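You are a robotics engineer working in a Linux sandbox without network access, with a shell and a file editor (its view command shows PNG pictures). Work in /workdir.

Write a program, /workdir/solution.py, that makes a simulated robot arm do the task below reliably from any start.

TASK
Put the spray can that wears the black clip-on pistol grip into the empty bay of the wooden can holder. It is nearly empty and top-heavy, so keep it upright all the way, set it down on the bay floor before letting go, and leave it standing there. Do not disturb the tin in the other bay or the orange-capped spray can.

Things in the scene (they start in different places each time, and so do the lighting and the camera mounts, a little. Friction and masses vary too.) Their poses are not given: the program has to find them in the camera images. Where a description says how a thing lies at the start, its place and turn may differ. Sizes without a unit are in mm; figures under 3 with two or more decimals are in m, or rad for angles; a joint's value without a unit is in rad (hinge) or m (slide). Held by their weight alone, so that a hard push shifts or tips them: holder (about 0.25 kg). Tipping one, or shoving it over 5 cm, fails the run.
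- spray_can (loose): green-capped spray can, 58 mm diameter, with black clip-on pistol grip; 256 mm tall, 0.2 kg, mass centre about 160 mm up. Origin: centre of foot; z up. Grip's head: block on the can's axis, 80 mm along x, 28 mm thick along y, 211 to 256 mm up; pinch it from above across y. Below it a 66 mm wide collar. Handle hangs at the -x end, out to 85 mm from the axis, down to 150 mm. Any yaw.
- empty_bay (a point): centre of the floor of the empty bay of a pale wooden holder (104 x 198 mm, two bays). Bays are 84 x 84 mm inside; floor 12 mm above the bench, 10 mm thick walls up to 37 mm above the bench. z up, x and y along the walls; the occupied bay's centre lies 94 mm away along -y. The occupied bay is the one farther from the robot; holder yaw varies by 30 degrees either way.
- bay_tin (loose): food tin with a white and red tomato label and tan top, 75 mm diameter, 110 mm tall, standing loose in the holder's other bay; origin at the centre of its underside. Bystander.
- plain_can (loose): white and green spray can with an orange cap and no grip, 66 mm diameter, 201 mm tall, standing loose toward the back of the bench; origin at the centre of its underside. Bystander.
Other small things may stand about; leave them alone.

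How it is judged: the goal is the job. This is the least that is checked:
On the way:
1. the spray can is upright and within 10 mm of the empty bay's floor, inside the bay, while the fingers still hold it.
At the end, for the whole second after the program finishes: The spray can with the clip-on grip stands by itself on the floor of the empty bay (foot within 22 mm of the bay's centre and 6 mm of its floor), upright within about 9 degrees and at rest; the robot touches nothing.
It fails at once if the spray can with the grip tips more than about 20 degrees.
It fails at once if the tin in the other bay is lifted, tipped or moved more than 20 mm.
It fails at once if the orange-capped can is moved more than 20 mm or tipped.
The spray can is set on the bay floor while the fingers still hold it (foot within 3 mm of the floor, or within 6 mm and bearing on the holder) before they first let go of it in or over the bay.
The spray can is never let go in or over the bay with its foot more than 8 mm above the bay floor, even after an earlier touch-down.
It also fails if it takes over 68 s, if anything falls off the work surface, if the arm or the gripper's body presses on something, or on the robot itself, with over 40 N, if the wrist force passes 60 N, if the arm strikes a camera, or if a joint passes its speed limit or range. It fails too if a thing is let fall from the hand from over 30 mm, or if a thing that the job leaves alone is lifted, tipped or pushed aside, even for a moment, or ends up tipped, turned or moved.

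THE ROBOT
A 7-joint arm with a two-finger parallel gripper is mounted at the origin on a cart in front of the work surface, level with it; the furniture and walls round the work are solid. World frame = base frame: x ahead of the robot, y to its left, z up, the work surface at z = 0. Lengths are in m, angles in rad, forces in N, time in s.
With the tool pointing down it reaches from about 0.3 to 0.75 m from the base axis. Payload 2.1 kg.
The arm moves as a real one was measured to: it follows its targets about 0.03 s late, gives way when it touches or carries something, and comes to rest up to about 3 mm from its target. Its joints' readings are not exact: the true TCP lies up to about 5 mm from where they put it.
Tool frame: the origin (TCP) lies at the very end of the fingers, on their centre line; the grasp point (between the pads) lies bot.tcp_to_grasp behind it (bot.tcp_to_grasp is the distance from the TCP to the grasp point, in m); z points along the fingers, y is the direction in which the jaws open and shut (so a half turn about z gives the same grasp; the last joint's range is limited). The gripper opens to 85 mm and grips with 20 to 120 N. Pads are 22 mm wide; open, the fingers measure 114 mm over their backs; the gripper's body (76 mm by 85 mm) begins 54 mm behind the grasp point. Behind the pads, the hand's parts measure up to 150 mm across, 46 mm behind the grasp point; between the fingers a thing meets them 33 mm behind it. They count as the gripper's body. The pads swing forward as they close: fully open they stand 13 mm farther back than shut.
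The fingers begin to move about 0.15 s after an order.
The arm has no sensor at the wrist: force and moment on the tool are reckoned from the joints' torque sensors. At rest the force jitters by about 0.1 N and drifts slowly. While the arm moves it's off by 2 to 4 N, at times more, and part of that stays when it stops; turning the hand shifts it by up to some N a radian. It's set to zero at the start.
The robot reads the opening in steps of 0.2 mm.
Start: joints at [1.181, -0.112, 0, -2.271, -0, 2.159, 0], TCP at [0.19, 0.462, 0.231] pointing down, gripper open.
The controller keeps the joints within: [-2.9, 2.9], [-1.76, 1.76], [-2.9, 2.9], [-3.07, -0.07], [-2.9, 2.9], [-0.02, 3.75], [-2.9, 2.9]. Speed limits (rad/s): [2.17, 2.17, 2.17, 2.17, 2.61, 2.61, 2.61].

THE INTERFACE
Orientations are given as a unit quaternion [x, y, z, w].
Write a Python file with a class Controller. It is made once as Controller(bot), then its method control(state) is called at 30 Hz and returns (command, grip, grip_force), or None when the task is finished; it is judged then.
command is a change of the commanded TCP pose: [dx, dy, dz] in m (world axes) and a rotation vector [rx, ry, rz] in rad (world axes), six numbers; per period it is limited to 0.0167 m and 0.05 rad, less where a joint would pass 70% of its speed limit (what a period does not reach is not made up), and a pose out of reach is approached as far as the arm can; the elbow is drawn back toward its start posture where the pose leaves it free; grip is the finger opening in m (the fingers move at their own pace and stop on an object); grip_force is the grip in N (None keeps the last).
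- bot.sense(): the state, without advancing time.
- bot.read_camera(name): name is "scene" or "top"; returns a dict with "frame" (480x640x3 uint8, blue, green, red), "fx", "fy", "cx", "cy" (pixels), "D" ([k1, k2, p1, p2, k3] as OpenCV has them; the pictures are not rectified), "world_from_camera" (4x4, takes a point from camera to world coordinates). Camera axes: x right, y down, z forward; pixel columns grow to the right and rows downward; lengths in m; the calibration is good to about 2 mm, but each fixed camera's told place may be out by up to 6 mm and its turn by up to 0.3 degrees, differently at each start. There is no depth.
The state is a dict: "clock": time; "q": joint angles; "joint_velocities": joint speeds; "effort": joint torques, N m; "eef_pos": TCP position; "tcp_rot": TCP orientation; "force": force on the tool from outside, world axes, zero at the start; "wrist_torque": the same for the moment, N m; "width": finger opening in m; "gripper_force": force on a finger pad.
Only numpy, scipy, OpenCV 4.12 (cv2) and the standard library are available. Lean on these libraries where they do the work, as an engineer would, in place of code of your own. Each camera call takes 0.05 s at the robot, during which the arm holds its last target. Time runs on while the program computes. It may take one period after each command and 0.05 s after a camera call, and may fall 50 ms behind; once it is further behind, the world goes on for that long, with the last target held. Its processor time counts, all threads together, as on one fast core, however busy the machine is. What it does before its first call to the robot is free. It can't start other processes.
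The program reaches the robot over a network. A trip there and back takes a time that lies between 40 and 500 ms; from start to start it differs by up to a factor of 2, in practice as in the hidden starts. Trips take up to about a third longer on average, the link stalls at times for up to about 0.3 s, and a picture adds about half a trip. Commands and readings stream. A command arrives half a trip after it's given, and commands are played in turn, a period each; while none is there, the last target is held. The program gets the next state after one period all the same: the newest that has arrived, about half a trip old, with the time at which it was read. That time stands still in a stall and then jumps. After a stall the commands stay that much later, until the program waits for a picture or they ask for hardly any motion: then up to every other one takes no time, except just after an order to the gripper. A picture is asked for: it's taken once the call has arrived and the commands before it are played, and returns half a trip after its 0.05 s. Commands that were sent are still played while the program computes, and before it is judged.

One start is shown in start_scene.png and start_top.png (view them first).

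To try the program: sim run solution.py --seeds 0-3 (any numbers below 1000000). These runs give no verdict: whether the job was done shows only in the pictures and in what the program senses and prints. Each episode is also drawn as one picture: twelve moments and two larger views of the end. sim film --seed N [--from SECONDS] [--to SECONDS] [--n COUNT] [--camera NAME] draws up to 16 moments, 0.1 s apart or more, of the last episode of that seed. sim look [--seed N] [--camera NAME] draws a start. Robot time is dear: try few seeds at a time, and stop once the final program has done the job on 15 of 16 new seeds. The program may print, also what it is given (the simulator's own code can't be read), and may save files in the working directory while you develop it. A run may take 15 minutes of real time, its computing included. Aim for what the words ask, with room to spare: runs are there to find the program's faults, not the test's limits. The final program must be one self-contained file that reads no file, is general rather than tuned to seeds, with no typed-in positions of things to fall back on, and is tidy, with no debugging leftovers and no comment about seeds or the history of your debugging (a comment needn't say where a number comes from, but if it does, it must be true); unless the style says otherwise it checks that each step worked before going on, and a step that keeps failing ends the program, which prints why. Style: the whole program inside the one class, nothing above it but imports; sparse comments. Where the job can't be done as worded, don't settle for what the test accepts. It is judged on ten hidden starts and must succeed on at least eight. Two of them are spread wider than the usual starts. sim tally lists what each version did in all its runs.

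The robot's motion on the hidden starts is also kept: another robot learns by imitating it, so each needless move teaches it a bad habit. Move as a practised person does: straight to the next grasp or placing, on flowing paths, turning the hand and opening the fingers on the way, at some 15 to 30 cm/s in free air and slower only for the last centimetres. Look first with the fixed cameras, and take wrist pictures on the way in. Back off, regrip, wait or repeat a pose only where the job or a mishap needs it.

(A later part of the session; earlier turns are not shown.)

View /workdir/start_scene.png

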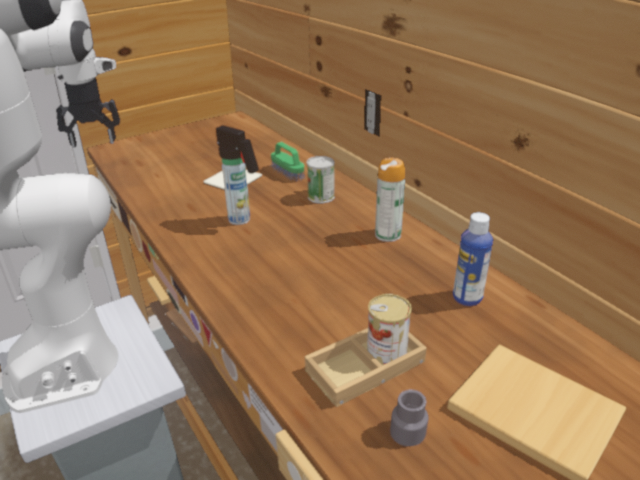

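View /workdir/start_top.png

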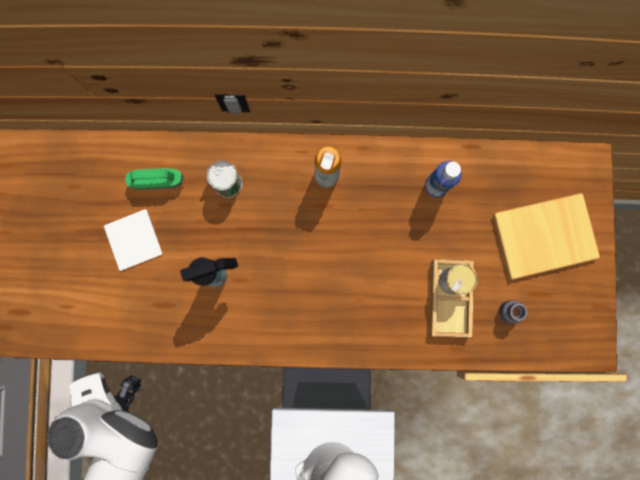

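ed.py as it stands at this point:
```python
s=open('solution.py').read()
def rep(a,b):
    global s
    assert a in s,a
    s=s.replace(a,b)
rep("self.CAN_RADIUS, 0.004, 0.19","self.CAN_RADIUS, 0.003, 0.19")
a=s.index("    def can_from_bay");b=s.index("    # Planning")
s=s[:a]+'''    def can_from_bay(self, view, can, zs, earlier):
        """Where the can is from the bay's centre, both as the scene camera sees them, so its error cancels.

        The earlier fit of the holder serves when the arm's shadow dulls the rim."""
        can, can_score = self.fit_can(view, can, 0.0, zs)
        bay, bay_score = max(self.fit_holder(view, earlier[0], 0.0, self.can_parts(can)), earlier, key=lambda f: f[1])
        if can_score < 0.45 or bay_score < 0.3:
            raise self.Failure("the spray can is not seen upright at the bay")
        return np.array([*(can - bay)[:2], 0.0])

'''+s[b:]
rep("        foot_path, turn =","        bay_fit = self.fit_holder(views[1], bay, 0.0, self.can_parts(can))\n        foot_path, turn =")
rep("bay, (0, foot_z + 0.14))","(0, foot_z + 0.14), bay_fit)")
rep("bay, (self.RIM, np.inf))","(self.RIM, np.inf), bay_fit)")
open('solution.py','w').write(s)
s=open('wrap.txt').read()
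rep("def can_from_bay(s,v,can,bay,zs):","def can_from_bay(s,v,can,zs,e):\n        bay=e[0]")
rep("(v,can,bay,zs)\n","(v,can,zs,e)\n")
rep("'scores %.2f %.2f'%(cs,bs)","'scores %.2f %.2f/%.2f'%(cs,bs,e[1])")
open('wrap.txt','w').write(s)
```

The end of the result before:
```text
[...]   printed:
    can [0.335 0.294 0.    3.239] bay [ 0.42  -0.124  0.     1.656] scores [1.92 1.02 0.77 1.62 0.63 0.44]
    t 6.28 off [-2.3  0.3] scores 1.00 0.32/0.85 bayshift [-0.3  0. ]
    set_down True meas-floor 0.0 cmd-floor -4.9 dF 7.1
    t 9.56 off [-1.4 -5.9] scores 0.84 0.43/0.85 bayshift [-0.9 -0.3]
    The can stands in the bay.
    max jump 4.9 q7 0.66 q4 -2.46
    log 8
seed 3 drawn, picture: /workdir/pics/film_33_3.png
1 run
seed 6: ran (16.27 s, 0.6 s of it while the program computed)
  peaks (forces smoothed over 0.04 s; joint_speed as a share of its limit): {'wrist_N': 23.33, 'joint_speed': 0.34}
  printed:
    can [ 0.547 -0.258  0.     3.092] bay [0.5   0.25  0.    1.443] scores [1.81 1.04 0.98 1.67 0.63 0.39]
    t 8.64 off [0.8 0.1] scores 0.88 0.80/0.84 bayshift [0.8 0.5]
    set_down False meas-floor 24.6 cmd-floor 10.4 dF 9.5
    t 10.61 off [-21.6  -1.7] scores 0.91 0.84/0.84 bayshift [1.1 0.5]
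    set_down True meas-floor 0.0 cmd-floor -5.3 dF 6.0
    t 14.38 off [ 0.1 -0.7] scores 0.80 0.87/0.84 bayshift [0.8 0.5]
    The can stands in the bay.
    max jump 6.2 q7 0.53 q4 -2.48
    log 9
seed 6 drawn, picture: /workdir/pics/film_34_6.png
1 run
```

```bash
cd /workdir; cat solution.py; awk 'length>120' solution.py
```

```bash
cd /workdir; sim film --seed 6 --from 8.5 --to 15 --n 16 --camera scene
```

```text
import itertools
from collections import deque

import cv2
import numpy as np
from scipy.interpolate import BPoly, CubicHermiteSpline
from scipy.ndimage import gaussian_filter1d
from scipy.spatial.transform import Rotation


class Controller:
    """Stands the pistol-grip spray can in the empty bay. Poses of things are (x, y, z, yaw)."""

    DT = 1 / 30
    UP = np.array([0.0, 0.0, 1.0])
    CAN_RADIUS, HEAD_WIDTH, HANDLE_LOW = 0.029, 0.028, 0.150
    FLOOR, RIM, BAY_PITCH, TIN_TOP = 0.012, 0.037, 0.094, 0.122
    GRASP_Z = 0.221
    HOVER = 0.060
    OPEN, PINCH, GRIP_FORCE = 0.072, 0.020, 50.0
    CELL = 0.004
    AREA = np.array([[0.16, -0.64], [0.88, 0.64]])

    class Failure(Exception):
        pass

    def __init__(self, bot):
        self.bot = bot
        self.state = bot.sense()
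        self.pos = np.array(self.state["eef_pos"])
        self.rot = Rotation.from_quat(self.state["tcp_rot"])
        self.grip = self.OPEN
        self.forces = deque(maxlen=20)
        self.steps = self.job()

    def control(self, state):
        self.state = state
        self.forces.append(np.array(state["force"]))
        try:
            return next(self.steps, None)
        except self.Failure as why:
            print("Stopped:", why)
            return None

    # Shapes

    @staticmethod
    def cylinder(radius, low, high, y=0.0):
        turn = np.linspace(0, 2 * np.pi, 32, endpoint=False)
        return np.array([[radius * np.cos(a), y + radius * np.sin(a), z] for z in (low, high) for a in turn])

    @staticmethod
    def box(xs, ys, zs):
        return np.array(list(itertools.product(xs, ys, zs)))

    @staticmethod
    def placed(points, pose):
        return Rotation.from_euler("z", pose[3]).apply(points) + pose[:3]

    def can_parts(self, pose):
        profile = [(-0.036, 0.218), (-0.056, 0.226), (-0.082, 0.160), (-0.063, 0.152)]
        parts = [self.cylinder(self.CAN_RADIUS, 0.003, 0.19),
                 self.cylinder(0.033, 0.187, 0.211),
                 self.box((-0.04, 0.04), (-0.014, 0.014), (0.211, 0.255)),
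                 np.array([[x, y, z] for x, z in profile for y in (-0.012, 0.012)])]
        return [self.placed(part, pose) for part in parts]

    def holder_parts(self, pose):
        parts = [self.box((-0.052, 0.052), (-0.146, 0.052), (0.0, self.RIM)),
                 self.cylinder(0.042, self.FLOOR, self.TIN_TOP, -self.BAY_PITCH)]
        return [self.placed(part, pose) for part in parts]

    # Vision

    def look(self, name):
        shot = self.bot.read_camera(name)
        K = np.array([[shot["fx"], 0, shot["cx"]], [0, shot["fy"], shot["cy"]], [0, 0, 1]])
        image = cv2.undistort(shot["frame"], K, np.asarray(shot["D"])).astype(np.float32)
        blue, green, red = cv2.split(cv2.GaussianBlur(image, (0, 0), 0.6))
        mount = np.asarray(shot["world_from_camera"])
        return {"P": K @ np.linalg.inv(mount)[:3], "eye": mount[:3, 3], "size": red.shape,
                "green": green, "red": red, "cool": blue - red,
                "blueness": (blue + 1) / (red + 1), "paleness": (green + 1) / (red + 1)}

    @staticmethod
    def project(view, points):
        h = points @ view["P"][:, :3].T + view["P"][:, 3]
        return h[..., :2] / h[..., 2:]

    def plan_view(self, view, image, z, cell):
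        """The image laid on the level plane at height z: rows along x, columns along y."""
        (x0, y0), (rows, cols) = self.AREA[0], np.round((self.AREA[1] - self.AREA[0]) / cell).astype(int)
        H = view["P"] @ np.array([[0, cell, x0], [cell, 0, y0], [0, 0, z], [0, 0, 1]])
        return cv2.warpPerspective(image, H, (cols, rows), flags=cv2.INTER_LINEAR | cv2.WARP_INVERSE_MAP)

    def bench_level(self, view, channel):
        return np.median(self.plan_view(view, view[channel], 0.0, 0.02)[6:-4])

    def silhouette(self, view, parts, grow=0):
        mask = np.zeros(view["size"], np.uint8)
        for part in parts:
            hull = cv2.convexHull(np.round(16 * self.project(view, part)).astype(np.int32))
            cv2.fillConvexPoly(mask, hull, 1, shift=4)
        return cv2.dilate(mask, np.ones((2 * grow + 1,) * 2, np.uint8))

    def edge_samples(self, view, loop, hidden_by):
        """Points round a convex loop that no part hides, and the outward normals in the image."""
        pixels = self.project(view, loop)
        ahead = np.roll(pixels, -1, 0) - pixels
        length = np.linalg.norm(ahead, axis=1) + 1e-9
        ends = np.cumsum(length)
        along = np.arange(1.0, ends[-1], 2.0)
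        side = np.searchsorted(ends, along)
        share = 1 - (ends[side] - along) / length[side]
        points = loop[side] + share[:, None] * (np.roll(loop, -1, 0) - loop)[side]
        normals = (ahead[:, ::-1] * [1, -1] / length[:, None])[side]
        seen = self.project(view, points)
        normals *= np.sign(np.sum(normals * (seen - pixels.mean(0)), axis=1))[:, None]
        keep = np.ones(len(points), bool)
        for part in hidden_by:
            hull = cv2.convexHull(self.project(view, part).astype(np.float32))
            keep &= [cv2.pointPolygonTest(hull, tuple(p), True) < -1 for p in seen]
        return points[keep], normals[keep]

    def can_edges(self, view, pose, zs):
        parts, found = self.can_parts(pose), []
        for part in parts:
            order = cv2.convexHull(self.project(view, part).astype(np.float32), returnPoints=False)[:, 0]
            found.append(self.edge_samples(view, part[order], [p for p in parts if p is not part]))
        points, normals = (np.concatenate(column) for column in zip(*found))
        keep = (points[:, 2] >= zs[0]) & (points[:, 2] <= zs[1])
        return points[keep], normals[keep]

    def rim_edges(self, view, pose, hidden_by):
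        hidden_by, found = hidden_by + self.holder_parts(pose)[1:], []
        for x, y0, y1, outward in ((0.052, -0.146, 0.052, 1), (0.042, -0.042, 0.042, -1), (0.042, -0.136, -0.052, -1)):
            loop = self.box((-x, x), (y0, y1), (self.RIM,))[[0, 1, 3, 2]]
            points, normals = self.edge_samples(view, self.placed(loop, pose), hidden_by)
            found.append((points, outward * normals))
        return [np.concatenate(column) for column in zip(*found)]

    def fit(self, view, channel, edges, pose, shift, turn):
        """Slides and turns a model until the channel falls across its edges; returns pose and share that do."""
        pose = np.array(pose, float)
        offsets = np.arange(-30, 30.1, 0.25)
        for zoom in (1.0, 0.3, 0.08):
            points, normals = edges(pose)
            if len(points) < 20:
                return pose, 0.0
            pixels = self.project(view, points)
            lines = (pixels[:, None] + offsets[:, None] * normals[:, None]).astype(np.float32)
            profiles = cv2.remap(view[channel], lines, None, cv2.INTER_LINEAR, borderMode=cv2.BORDER_REPLICATE)
            fall = -4 * gaussian_filter1d(profiles, 1.5 + 3 * zoom, axis=1, order=1)
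            merit = np.sqrt(np.maximum(fall, 1))
            motions = ([1.0, 0, 0], [0, 1.0, 0], np.cross(self.UP, points - pose[:3]))
            slopes = np.array([np.sum((self.project(view, points + 1e-3 * np.array(m)) - pixels) * normals, 1)
                               for m in motions]) / 1e-3
            steps = np.linspace(-zoom, zoom, 17)
            trials = self.box(shift * steps, shift * steps, np.unique(turn * steps[::2]))
            at = np.clip(np.rint(4 * (trials @ slopes - offsets[0])).astype(int), 0, len(offsets) - 1)
            rows = np.arange(len(points))
            best = np.argmax(merit[rows, at].sum(1))
            pose[[0, 1, 3]] += trials[best]
        return pose, np.mean(fall[rows, at[best]] > 5)

    def fit_can(self, view, pose, turn, zs=(0, np.inf)):
        return self.fit(view, "cool", lambda p: self.can_edges(view, p, zs), pose, 0.03, turn)

    def fit_holder(self, view, pose, turn, hidden_by):
        return self.fit(view, "green", lambda p: self.rim_edges(view, p, hidden_by), pose, 0.03, turn)

    def blobs(self, view, image, z, size, count):
        """Places within reach where the image shows a patch of about this size at height z."""
        plan, sigma = self.plan_view(view, image, z, self.CELL), size / 3 / self.CELL
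        strength = cv2.GaussianBlur(plan, (0, 0), sigma) - cv2.GaussianBlur(plan, (0, 0), 2 * sigma)
        spots = self.AREA[0] + self.CELL * np.stack(np.indices(plan.shape), -1)
        strength[np.abs(np.linalg.norm(spots, axis=2) - 0.53) > 0.26] = -1
        for _ in range(count):
            spot = spots[np.unravel_index(np.argmax(strength), plan.shape)]
            strength[np.linalg.norm(spots - spot, axis=2) < size] = -1
            yield spot

    def match(self, view, image, spot, z, parts_at, yaws):
        """Score and pose of the silhouette near a spot that best matches the image."""
        centre = self.project(view, np.array([*spot, z]))
        u, v = np.rint(centre)
        window, found = cv2.getRectSubPix(image, (181, 181), (u, v)), []
        crop = {"P": np.array([[1, 0, 60 - u], [0, 1, 60 - v], [0, 0, 1]]) @ view["P"], "size": (121, 121)}
        to_world = np.linalg.inv(self.project(view, [*spot, z] + 1e-3 * np.eye(3)[:2]) - centre) * 1e-3
        for yaw in yaws:
            inside = self.silhouette(crop, parts_at(np.array([*spot, 0, yaw])))
            ring = cv2.dilate(inside, np.ones((9, 9), np.uint8)) - inside
            kernel = (inside / inside.sum() - ring / ring.sum()).astype(np.float32)
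            _, score, _, corner = cv2.minMaxLoc(cv2.matchTemplate(window, kernel, cv2.TM_CCORR))
            found.append((score, np.array([*(spot + (np.array(corner) - 30) @ to_world), 0, yaw])))
        return max(found, key=lambda f: f[0])

    def fuse(self, views, poses):
        """Averages the cameras' estimates; an oblique view counts for less along its line of sight."""
        weights = []
        for view, pose in zip(views, poses):
            ray = pose[:3] - view["eye"]
            ray /= np.linalg.norm(ray)
            weights.append(np.eye(2) - np.outer(ray[:2], ray[:2]))
        xy = np.linalg.solve(sum(weights), sum(w @ p[:2] for w, p in zip(weights, poses)))
        return np.array([*xy, *poses[0][2:]])

    def best_fit(self, name, views, matches, fit, least):
        """Refines the best matches in the top view, confirms them in the scene view and keeps one."""
        results = []
        for _, guess in sorted(matches, key=lambda m: -m[0])[:3]:
            above, score_above = fit(views[0], guess, 0.2)
            aside, score_aside = fit(views[1], above, 0.0)
            results.append((score_above + score_aside, above, aside if score_aside > 0.45 else above))
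        score, above, aside = max(results, key=lambda r: r[0])
        if score < least:
            raise self.Failure(f"the {name} was not found in the pictures")
        return self.fuse(views, (above, aside))

    def find_can(self, top, scene):
        grey = np.clip((0.6 - top["cool"] / self.bench_level(top, "cool")) / 0.35, 0, 1)
        dark = np.clip((0.85 - top["red"] / self.bench_level(top, "red")) / 0.25, 0, 1)
        matches = [self.match(top, grey, spot, 0.215, self.can_parts, np.radians(np.arange(0, 360, 15)))
                   for spot in self.blobs(top, grey * dark, 0.215, 0.075, 7)]
        return self.best_fit("spray can with the grip", (top, scene), matches, self.fit_can, 1.3)

    def find_bay(self, top, scene, can):
        pale = np.clip((top["paleness"] - self.bench_level(top, "paleness") - 0.06) / 0.08, 0, 1)

        def about_middle(pose):
            return self.holder_parts(np.array([*self.placed([0, self.BAY_PITCH / 2, 0], pose), pose[3]]))

        matches = []
        for spot in self.blobs(top, pale, self.RIM, 0.13, 5):
            score, middle = self.match(top, pale, spot, self.RIM, about_middle, np.radians(np.arange(30, 151, 8)))
            matches.append((score, np.array([*self.placed([0, self.BAY_PITCH / 2, 0], middle), middle[3]])))
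        hidden_by = self.can_parts(can)
        return self.best_fit("holder", (top, scene), matches, lambda *a: self.fit_holder(*a, hidden_by), 0.75)

    def height_map(self, views, can, bay):
        """Least safe height of the can's foot at each place: what neither camera sees as bench is solid."""
        masks = []
        for view in views:
            odd = np.abs(view["blueness"] - self.bench_level(view, "blueness")) > 0.14
            odd |= view["paleness"] > self.bench_level(view, "paleness") + 0.1
            masks.append(cv2.morphologyEx(odd.astype(np.uint8), cv2.MORPH_OPEN, np.ones((3, 3), np.uint8)))
        masks[0][self.silhouette(views[0], self.can_parts(can) + self.holder_parts(bay), 6) > 0] = 0
        masks = [cv2.dilate(mask, np.ones((5, 5), np.uint8)) for mask in masks]
        solid = [np.all([self.plan_view(v, m, z, self.CELL) for v, m in zip(views, masks)], 0)
                 for z in np.arange(0.01, 0.24, 0.02)]
        heights = 0.02 * np.logical_and.accumulate(solid).sum(0).astype(np.float32)
        heights[heights > 0.15] = 0.24  # a tall can's cap may be the colour of the bench
        for part in self.holder_parts(bay):
            layer = np.zeros_like(heights)
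            corners = np.rint((part[:, :2] - self.AREA[0]) / self.CELL).astype(np.int32)
            cv2.fillConvexPoly(layer, cv2.convexHull(corners[:, ::-1].copy()), part[:, 2].max())
            heights = np.maximum(heights, layer)
        across = 2 * round((self.CAN_RADIUS + 0.016) / self.CELL) + 1
        return cv2.dilate(heights, cv2.getStructuringElement(cv2.MORPH_ELLIPSE, (across, across))) + 0.022

    def can_from_bay(self, view, can, zs, earlier):
        """Where the can is from the bay's centre, both as the scene camera sees them, so its error cancels.

        The earlier fit of the holder serves when the arm's shadow dulls the rim."""
        can, can_score = self.fit_can(view, can, 0.0, zs)
        bay, bay_score = max(self.fit_holder(view, earlier[0], 0.0, self.can_parts(can)), earlier, key=lambda f: f[1])
        if can_score < 0.45 or bay_score < 0.3:
            raise self.Failure("the spray can is not seen upright at the bay")
        return np.array([*(can - bay)[:2], 0.0])

    # Planning

    @staticmethod
    def curve(*points, count=80):
        return BPoly(np.array(points)[:, None], [0, 1])(np.linspace(0, 1, count))

    def hand_yaw(self):
        ahead = self.rot.apply([1, 0, 0])
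        return np.arctan2(ahead[1], ahead[0])

    def grasp_turn(self, can, bay, later_turn):
        """The hand's shorter turn onto the head that keeps the last joint in range at both ends."""
        def bearing(p):
            return np.arctan2(p[1], p[0])

        def cost(turn):
            swing = np.array([bearing(can), bearing(bay) - later_turn]) - bearing(self.pos) - turn
            return abs(turn) + abs(swing[0]) + 100 * max(np.abs(self.state["q"][6] + swing).max() - 2.5, 0)

        return min((can[3] - self.hand_yaw()) % np.pi + np.pi * np.arange(-2, 2), key=cost)

    def reach_path(self, goal):
        """An arc that clears the grip and the robot's own base, then drops straight onto the head."""
        entry, crest = goal + 0.045 * self.UP, goal + 0.13 * self.UP
        bend = np.array([*(0.7 * self.pos + 0.3 * goal)[:2], crest[2]])
        for outward in np.arange(0, 0.3, 0.02):
            arc = self.curve(self.pos, bend + [outward, 0, 0], crest, crest, entry)
            if np.linalg.norm(arc[:, :2], axis=1).min() > min(0.35, np.linalg.norm(goal[:2]) - 0.01):
                break
        return np.vstack([arc, np.linspace(entry, goal, 20)[1:]])

    def carry_path(self, heights, can, bay):
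        """The shortest arc of the foot, and least turn, on which can and handle clear everything."""
        start, end = can[:3], bay[:3] + self.HOVER * self.UP
        side = np.cross(self.UP, end - start)
        side /= np.linalg.norm(side)
        basis = self.curve(*np.eye(6), count=60)
        rises, bows = (0.07, 0.1, 0.14, 0.19, 0.25, 0.32), (0, -0.06, 0.06, -0.12, 0.12, -0.2, 0.2)
        paths = []
        for first, last, bow in itertools.product(rises, rises, bows):
            a, b = start + (first + 0.02) * self.UP, end + (last - 0.03) * self.UP
            paths.append(basis @ [start, a, 0.8 * a + 0.2 * b + bow * side, 0.2 * a + 0.8 * b + bow * side, b, end])
        paths = np.array(paths)
        steps, strides = (np.linalg.norm(np.gradient(p, axis=1), axis=2) for p in (paths, paths[..., :2]))

        def overlap(points):
            cells = np.clip(np.rint((points[..., :2] - self.AREA[0]) / self.CELL), 0, np.array(heights.shape) - 1)
            return np.maximum(heights[tuple(np.moveaxis(cells.astype(int), -1, 0))] - points[..., 2], 0)

        cramped = np.maximum(0.32 - np.linalg.norm(paths[..., :2], axis=2), 0)
        common, progress, options = overlap(paths) + cramped, np.cumsum(steps, 1) / steps.sum(1)[:, None], []
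        for turn in np.radians([0, -30, 30, -60, 60, -90, 90]):
            yaw = can[3] + turn * self.ease(progress)
            handle = paths + np.stack([-0.06 * np.cos(yaw), -0.06 * np.sin(yaw), 0 * yaw + self.HANDLE_LOW], -1)
            at_rest = overlap(handle[:, -1] - (self.HOVER - self.FLOOR) * self.UP)
            costs = np.sum(steps + 300 * strides * (common + overlap(handle)), 1) + 10 * at_rest + 0.15 * abs(turn)
            options.append((costs.min(), paths[np.argmin(costs)], turn))
        return min(options, key=lambda option: option[0])[1:]

    # Motion

    @staticmethod
    def ease(progress):
        share = np.clip((progress - 0.08) / 0.7, 0, 1)
        return share * share * (3 - 2 * share)

    def command(self, pos, rot):
        step = np.concatenate([pos - self.pos, (rot * self.rot.inv()).as_rotvec()])
        self.pos, self.rot = np.array(pos), rot
        return step, self.grip, self.GRIP_FORCE

    def wait_for(self, condition, timeout):
        for _ in range(round(timeout / self.DT)):
            if condition():
                return True
            yield self.command(self.pos, self.rot)
        return condition()

    def timed(self, path, turn, speed, end_speed):
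        """Positions and turns along a path, one for each period, within limits on speed and acceleration."""
        steps = np.linalg.norm(np.diff(path, axis=0), axis=1)
        s = np.concatenate([[0], np.cumsum(steps)])
        tangent = np.gradient(path, s, axis=0)
        bend = np.linalg.norm(np.gradient(tangent, s, axis=0), axis=1)
        spin = np.gradient(turn * self.ease(s / s[-1]), s)
        swing = np.gradient(np.arctan2(path[:, 1], path[:, 0]), s)
        v = np.min([np.full(len(s), speed), np.sqrt(0.9 / (bend + 1e-6)), 0.04 + 3.5 * (s[-1] - s),
                    1.25 / (np.abs(spin) + 1e-6), 1.5 / (np.abs(spin - swing) + 1e-6)], 0)
        v[0], v[-1] = 0.0, end_speed
        v = np.sqrt(np.min(v ** 2 + 2 * 0.7 * np.abs(s[:, None] - s), axis=1))
        t = np.concatenate([[0], np.cumsum(2 * steps / (v[1:] + v[:-1]))])
        at = CubicHermiteSpline(t, s, v)(np.linspace(0, t[-1], int(t[-1] / self.DT) + 2)[1:])
        return np.column_stack([np.interp(at, s, axis) for axis in path.T]), turn * self.ease(at / s[-1])

    def follow(self, path, turn=0.0, speed=0.28, end_speed=0.0, limit=15.0):
        """Returns False, having stopped, if the force on the hand jumps by more than the limit."""
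        rot = self.rot
        for pos, angle in zip(*self.timed(path, turn, speed, end_speed)):
            if np.linalg.norm(self.forces[-1] - np.median(self.forces, axis=0)) > limit:
                return False
            yield self.command(pos, Rotation.from_euler("z", angle) * rot)
        return True

    def arrived(self):
        return (np.linalg.norm(self.state["eef_pos"] - self.pos) < 0.006
                and (Rotation.from_quat(self.state["tcp_rot"]) * self.rot.inv()).magnitude() < 0.04)

    def travel(self, path, what, turn=0.0, limit=15.0):
        if not (yield from self.follow(path, turn, limit=limit)):
            raise self.Failure(f"the hand ran into something on the way {what}")
        if not (yield from self.wait_for(self.arrived, 1.5)):
            raise self.Failure(f"the arm did not get {what}")

    def rise(self, height, what):
        yield from self.travel(np.linspace(self.pos, self.pos + height * self.UP, 40), what, limit=np.inf)

    # The job

    def holding(self):
        return abs(self.state["width"] - self.HEAD_WIDTH) < 0.005 and self.state["gripper_force"] > 8

    def pinch(self):
        while self.grip > self.PINCH:
            self.grip -= 0.0025
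            yield self.command(self.pos, self.rot)
        return (yield from self.wait_for(self.holding, 1.5))

    def let_go(self):
        self.grip = self.OPEN
        if not (yield from self.wait_for(lambda: self.state["width"] > self.HEAD_WIDTH + 0.02, 2.5)):
            raise self.Failure("the fingers did not open")
        yield from self.rise(0.075, "clear of the can")

    def set_down(self, shift, drop, floor_z):
        """Lowers the can by about drop until it bears; returns whether the hand is then near floor_z."""
        lowest, creep, aim = self.pos[2] - drop - 0.014, 0.015, self.pos + shift
        path = self.curve(self.pos, *(aim - down * self.UP for down in (0.004, 0.007, 0.012, drop - 0.003)))
        if not (yield from self.follow(path, speed=0.06, end_speed=creep, limit=7.0)):
            return False
        free, bearing = np.median(self.forces, axis=0)[2], set()
        while len(bearing) < 4:
            if self.pos[2] < lowest:
                return False
            bearing = bearing | {self.state["clock"]} if self.state["force"][2] > free + 4.0 else set()
            yield self.command(self.pos - (0 if bearing else creep * self.DT) * self.UP, self.rot)
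        return self.state["eef_pos"][2] < floor_z + 0.008

    def job(self):
        views = self.look("top"), self.look("scene")
        can = self.find_can(*views)
        bay = self.find_bay(*views, can)
        bay_fit = self.fit_holder(views[1], bay, 0.0, self.can_parts(can))
        foot_path, turn = self.carry_path(self.height_map(views, can, bay), can, bay)

        reach = self.reach_path(can[:3] + self.GRASP_Z * self.UP)
        yield from self.travel(reach, "to the can", self.grasp_turn(can, bay, turn))
        if not (yield from self.pinch()):
            raise self.Failure("the fingers did not close on the grip's head")
        hang = self.state["eef_pos"][2]

        yield from self.travel(foot_path - foot_path[0] + self.pos, "to the bay", turn)
        hover_z, yaw = self.pos[2], can[3] + turn
        for _ in range(3):
            if not self.holding():
                raise self.Failure("the can is no longer in the fingers")
            view = self.look("scene")
            x, y, foot_z = self.bot.sense()["eef_pos"] - hang * self.UP
            offset = self.can_from_bay(view, [x, y, foot_z, yaw], (0, foot_z + 0.14), bay_fit)
            if (yield from self.set_down(-offset, foot_z - self.FLOOR, hang + self.FLOOR)):
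                break
            yield from self.rise(hover_z - self.pos[2], "back above the bay")
        else:
            raise self.Failure("the can did not reach the bay's floor; it is still held")

        yield from self.let_go()
        offset = self.can_from_bay(self.look("scene"), [*bay[:2], self.FLOOR, yaw], (self.RIM, np.inf), bay_fit)
        if np.linalg.norm(offset) > 0.02:
            raise self.Failure("the can does not stand in the bay")
        print("The can stands in the bay.")
```

```text
picture: /workdir/pics/part_0_6.png
```

View /workdir/pics/part_0_6.png

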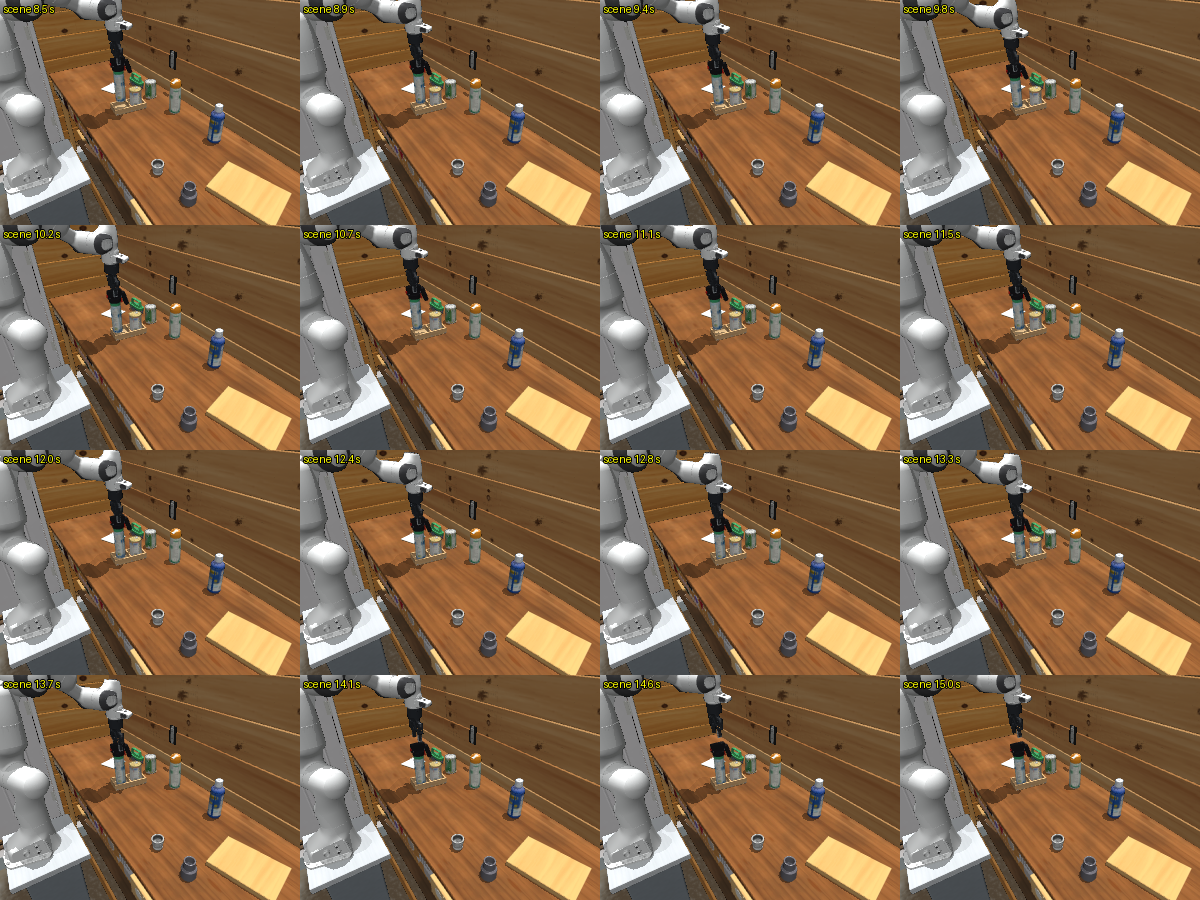

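```bash
cd /workdir; cat > ed.py <<'E'
s=open('solution.py').read()
a=s.index("        while len(bearing) < 4:");b=s.index("    def job(")
s=s[:a]+'''        for _ in range(round(2.5 / self.DT)):
            bearing = bearing | {self.state["clock"]} if self.state["force"][2] > free + 4.0 else set()
            if len(bearing) == 4:  # separate readings: a stalled link repeats the last one
                return self.state["eef_pos"][2] < floor_z + 0.008
            sink = 0 if bearing or self.pos[2] < lowest else creep * self.DT
            yield self.command(self.pos - sink * self.UP, self.rot)
        return False

'''+s[b:]
s=s.replace("drop - 0.014","drop - 0.012")
open('solution.py','w').write(s)
E
python3 ed.py; sim run solution.py --seeds 100-107
```

```text
seed 100: ran (13.12 s, 0.65 s of it while the program computed)
  peaks (forces smoothed over 0.04 s; joint_speed as a share of its limit): {'wrist_N': 7.59, 'joint_speed': 0.46}
  printed:
    The can stands in the bay.
seed 101: ran (11.92 s, 0.68 s of it while the program computed)
  peaks (forces smoothed over 0.04 s; joint_speed as a share of its limit): {'wrist_N': 4.75, 'joint_speed': 0.36}
  printed:
    The can stands in the bay.
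seed 102: ran (13.8 s, 0.66 s of it while the program computed)
  peaks (forces smoothed over 0.04 s; joint_speed as a share of its limit): {'wrist_N': 4.17, 'joint_speed': 0.41}
  printed:
    The can stands in the bay.
seed 103: ran (11.57 s, 0.66 s of it while the program computed)
  peaks (forces smoothed over 0.04 s; joint_speed as a share of its limit): {'wrist_N': 7.73, 'joint_speed': 0.34}
  printed:
    The can stands in the bay.
seed 104: ran (12.92 s, 0.61 s of it while the program computed)
  peaks (forces smoothed over 0.04 s; joint_speed as a share of its limit): {'wrist_N': 4.29, 'joint_speed': 0.32}
  printed:
    The can stands in the bay.
seed 105: ran (13.57 s, 0.57 s of it while the program computed)
  peaks (forces smoothed over 0.04 s; joint_speed as a share of its limit): {'wrist_N': 7.36, 'joint_speed': 0.36}
  printed:
    The can stands in the bay.
seed 106: ran (11.87 s, 0.59 s of it while the program computed)
  peaks (forces smoothed over 0.04 s; joint_speed as a share of its limit): {'wrist_N': 5.45, 'joint_speed': 0.28}
  printed:
    The can stands in the bay.
seed 107: ran (12.74 s, 0.62 s of it while the program computed)
  peaks (forces smoothed over 0.04 s; joint_speed as a share of its limit): {'wrist_N': 7.41, 'joint_speed': 0.3}
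  printed:
    The can stands in the bay.
seed 100 drawn, picture: /workdir/pics/film_42_100.png
seed 101 drawn, picture: /workdir/pics/film_42_101.png
seed 102 drawn, picture: /workdir/pics/film_42_102.png
seed 103 drawn, picture: /workdir/pics/film_42_103.png
seed 104 drawn, picture: /workdir/pics/film_42_104.png
seed 105 drawn, picture: /workdir/pics/film_42_105.png
seed 106 drawn, picture: /workdir/pics/film_42_106.png
seed 107 drawn, picture: /workdir/pics/film_42_107.png
8 run
```

```bash
cd /workdir; sim run solution.py --seeds 108-115 | grep -v printed; cat > ends.py <<'E'
import cv2,glob,numpy as np
for j,rng in enumerate((range(100,108),range(108,116))):
    T=[]
    for s in rng:
        im=cv2.imread(glob.glob(f'pics/film_*_{s}.png')[0])
        T.append(np.hstack([cv2.resize(im[40:225,60:300],(480,370),interpolation=cv2.INTER_CUBIC),im[755:1125,720:1200]]))
    cv2.imwrite(f'pics/e{j}.png',np.vstack([np.hstack(T[i:i+2]) for i in range(0,8,2)]))
E
python3 ends.py; sim tally
```

View /workdir/pics/e0.png

View /workdir/pics/e1.png

```text
seed 108: ran (13.26 s, 0.64 s of it while the program computed)
  peaks (forces smoothed over 0.04 s; joint_speed as a share of its limit): {'wrist_N': 9.67, 'joint_speed': 0.31}
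    The can stands in the bay.
seed 109: ran (12.22 s, 0.51 s of it while the program computed)
  peaks (forces smoothed over 0.04 s; joint_speed as a share of its limit): {'wrist_N': 10.68, 'joint_speed': 0.55}
    The can stands in the bay.
seed 110: ran (11.2 s, 0.57 s of it while the program computed)
  peaks (forces smoothed over 0.04 s; joint_speed as a share of its limit): {'wrist_N': 6.02, 'joint_speed': 0.35}
    The can stands in the bay.
seed 111: ran (13.56 s, 0.58 s of it while the program computed)
  peaks (forces smoothed over 0.04 s; joint_speed as a share of its limit): {'wrist_N': 6.81, 'joint_speed': 0.42}
    The can stands in the bay.
seed 112: ran (12.98 s, 0.57 s of it while the program computed)
  peaks (forces smoothed over 0.04 s; joint_speed as a share of its limit): {'wrist_N': 6.35, 'joint_speed': 0.4}
    The can stands in the bay.
seed 113: ran (12.51 s, 0.6 s of it while the program computed)
  peaks (forces smoothed over 0.04 s; joint_speed as a share of its limit): {'wrist_N': 6.05, 'joint_speed': 0.34}
    The can stands in the bay.
seed 114: ran (11.65 s, 0.57 s of it while the program computed)
  peaks (forces smoothed over 0.04 s; joint_speed as a share of its limit): {'wrist_N': 4.66, 'joint_speed': 0.33}
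    The can stands in the bay.
seed 115: ran (11.53 s, 0.62 s of it while the program computed)
  peaks (forces smoothed over 0.04 s; joint_speed as a share of its limit): {'wrist_N': 6.95, 'joint_speed': 0.54}
    The can stands in the bay.
seed 108 drawn, picture: /workdir/pics/film_50_108.png
seed 109 drawn, picture: /workdir/pics/film_50_109.png
seed 110 drawn, picture: /workdir/pics/film_50_110.png
seed 111 drawn, picture: /workdir/pics/film_50_111.png
seed 112 drawn, picture: /workdir/pics/film_50_112.png
seed 113 drawn, picture: /workdir/pics/film_50_113.png
seed 114 drawn, picture: /workdir/pics/film_50_114.png
seed 115 drawn, picture: /workdir/pics/film_50_115.png
8 run
version 1, cap.py: 2 runs, on seeds 0-1; peak wrist force 0 N, highest fall 0 mm, largest shift of a thing to be left alone 0 mm
version 2, cap.py: 22 runs, on seeds 2-23; peak wrist force 0 N, highest fall 0 mm, largest shift of a thing to be left alone 0 mm
version 3, dev.py: 2 runs, on seeds 0-1; peak wrist force 6 N, highest fall 0 mm, largest shift of a thing to be left alone 0 mm
version 4, dev.py: 6 runs, on seeds 2-7; peak wrist force 8 N, highest fall 0 mm, largest shift of a thing to be left alone 0 mm
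version 5, dev.py: 1 runs, on seeds 3; peak wrist force 8 N, highest fall 0 mm, largest shift of a thing to be left alone 0 mm
version 6, dev_rim.py: 1 runs, on seeds 6; peak wrist force 23 N, highest fall 0 mm, largest shift of a thing to be left alone 0 mm
version 7, solution.py as it stands: 16 runs, on seeds 100-115; peak wrist force 11 N, highest fall 0 mm, largest shift of a thing to be left alone 0 mm
```

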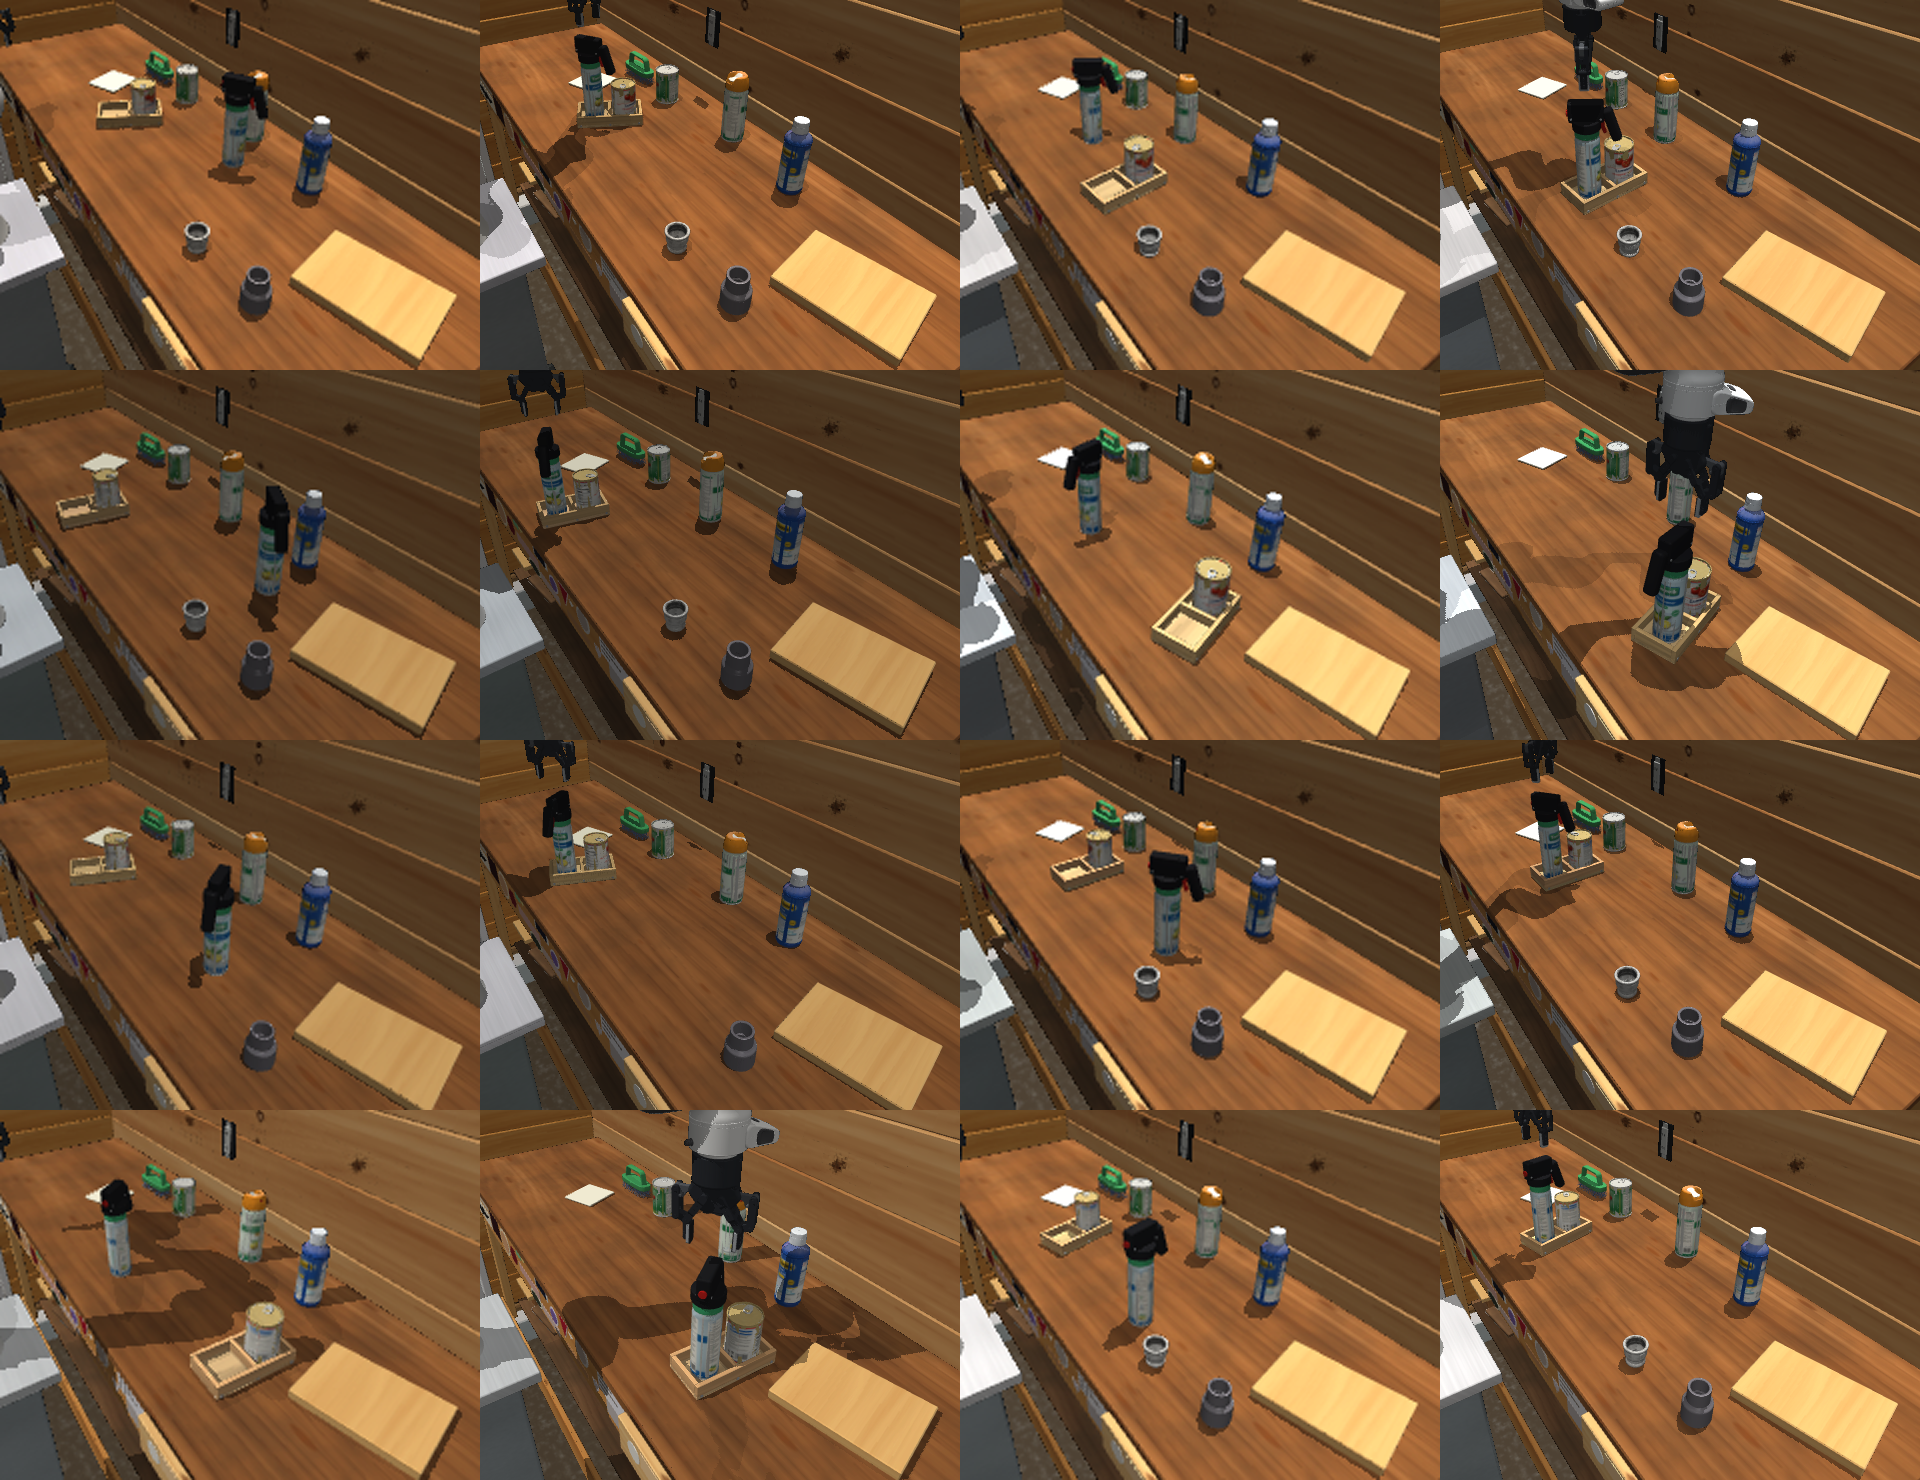

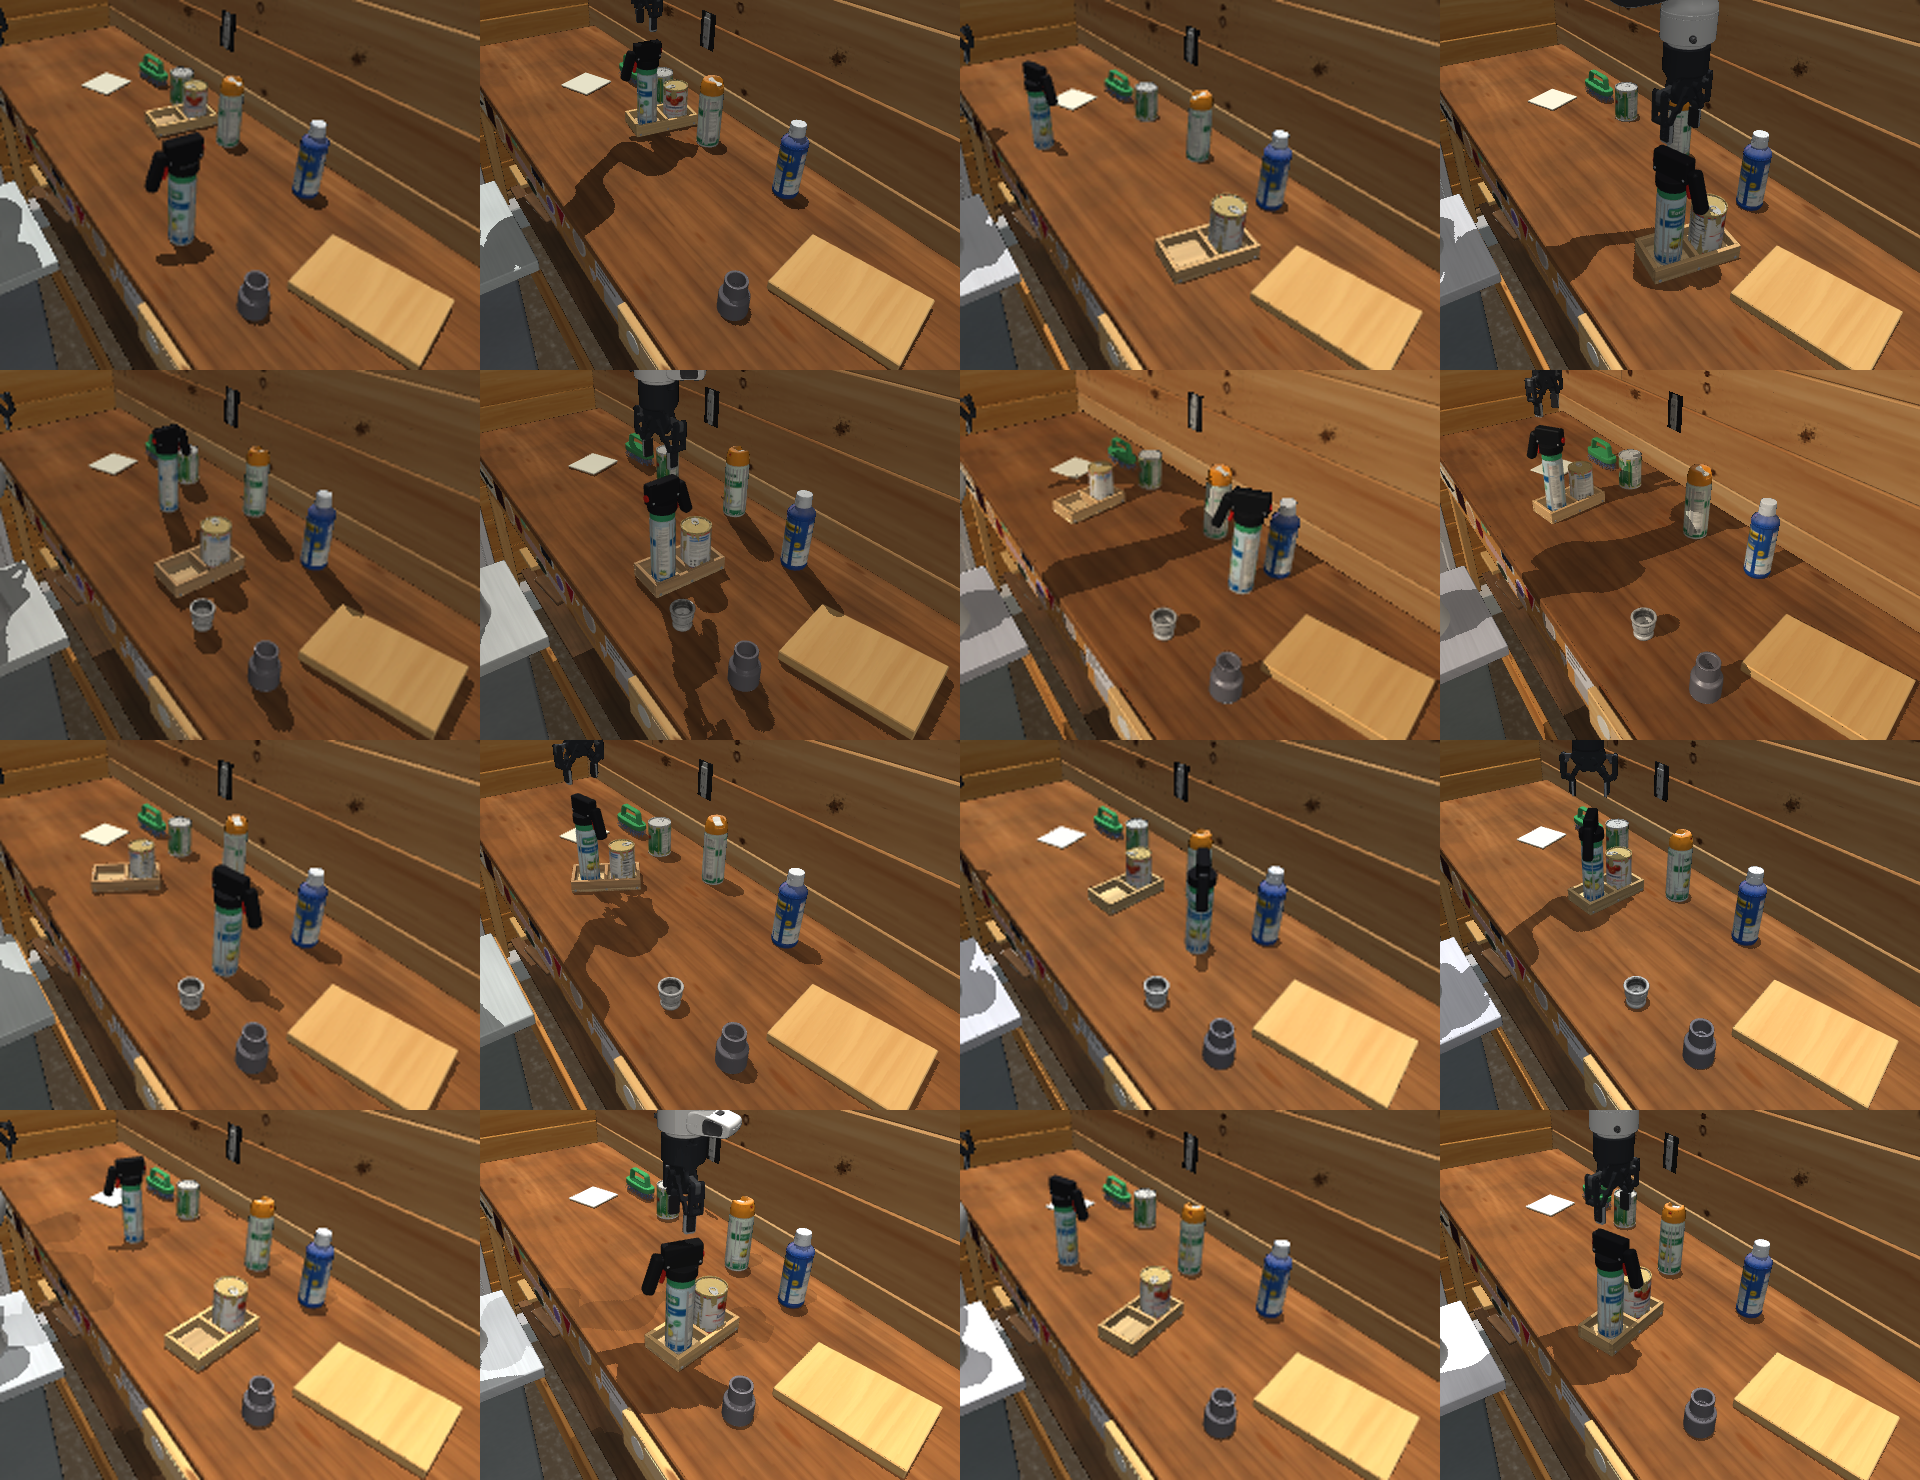

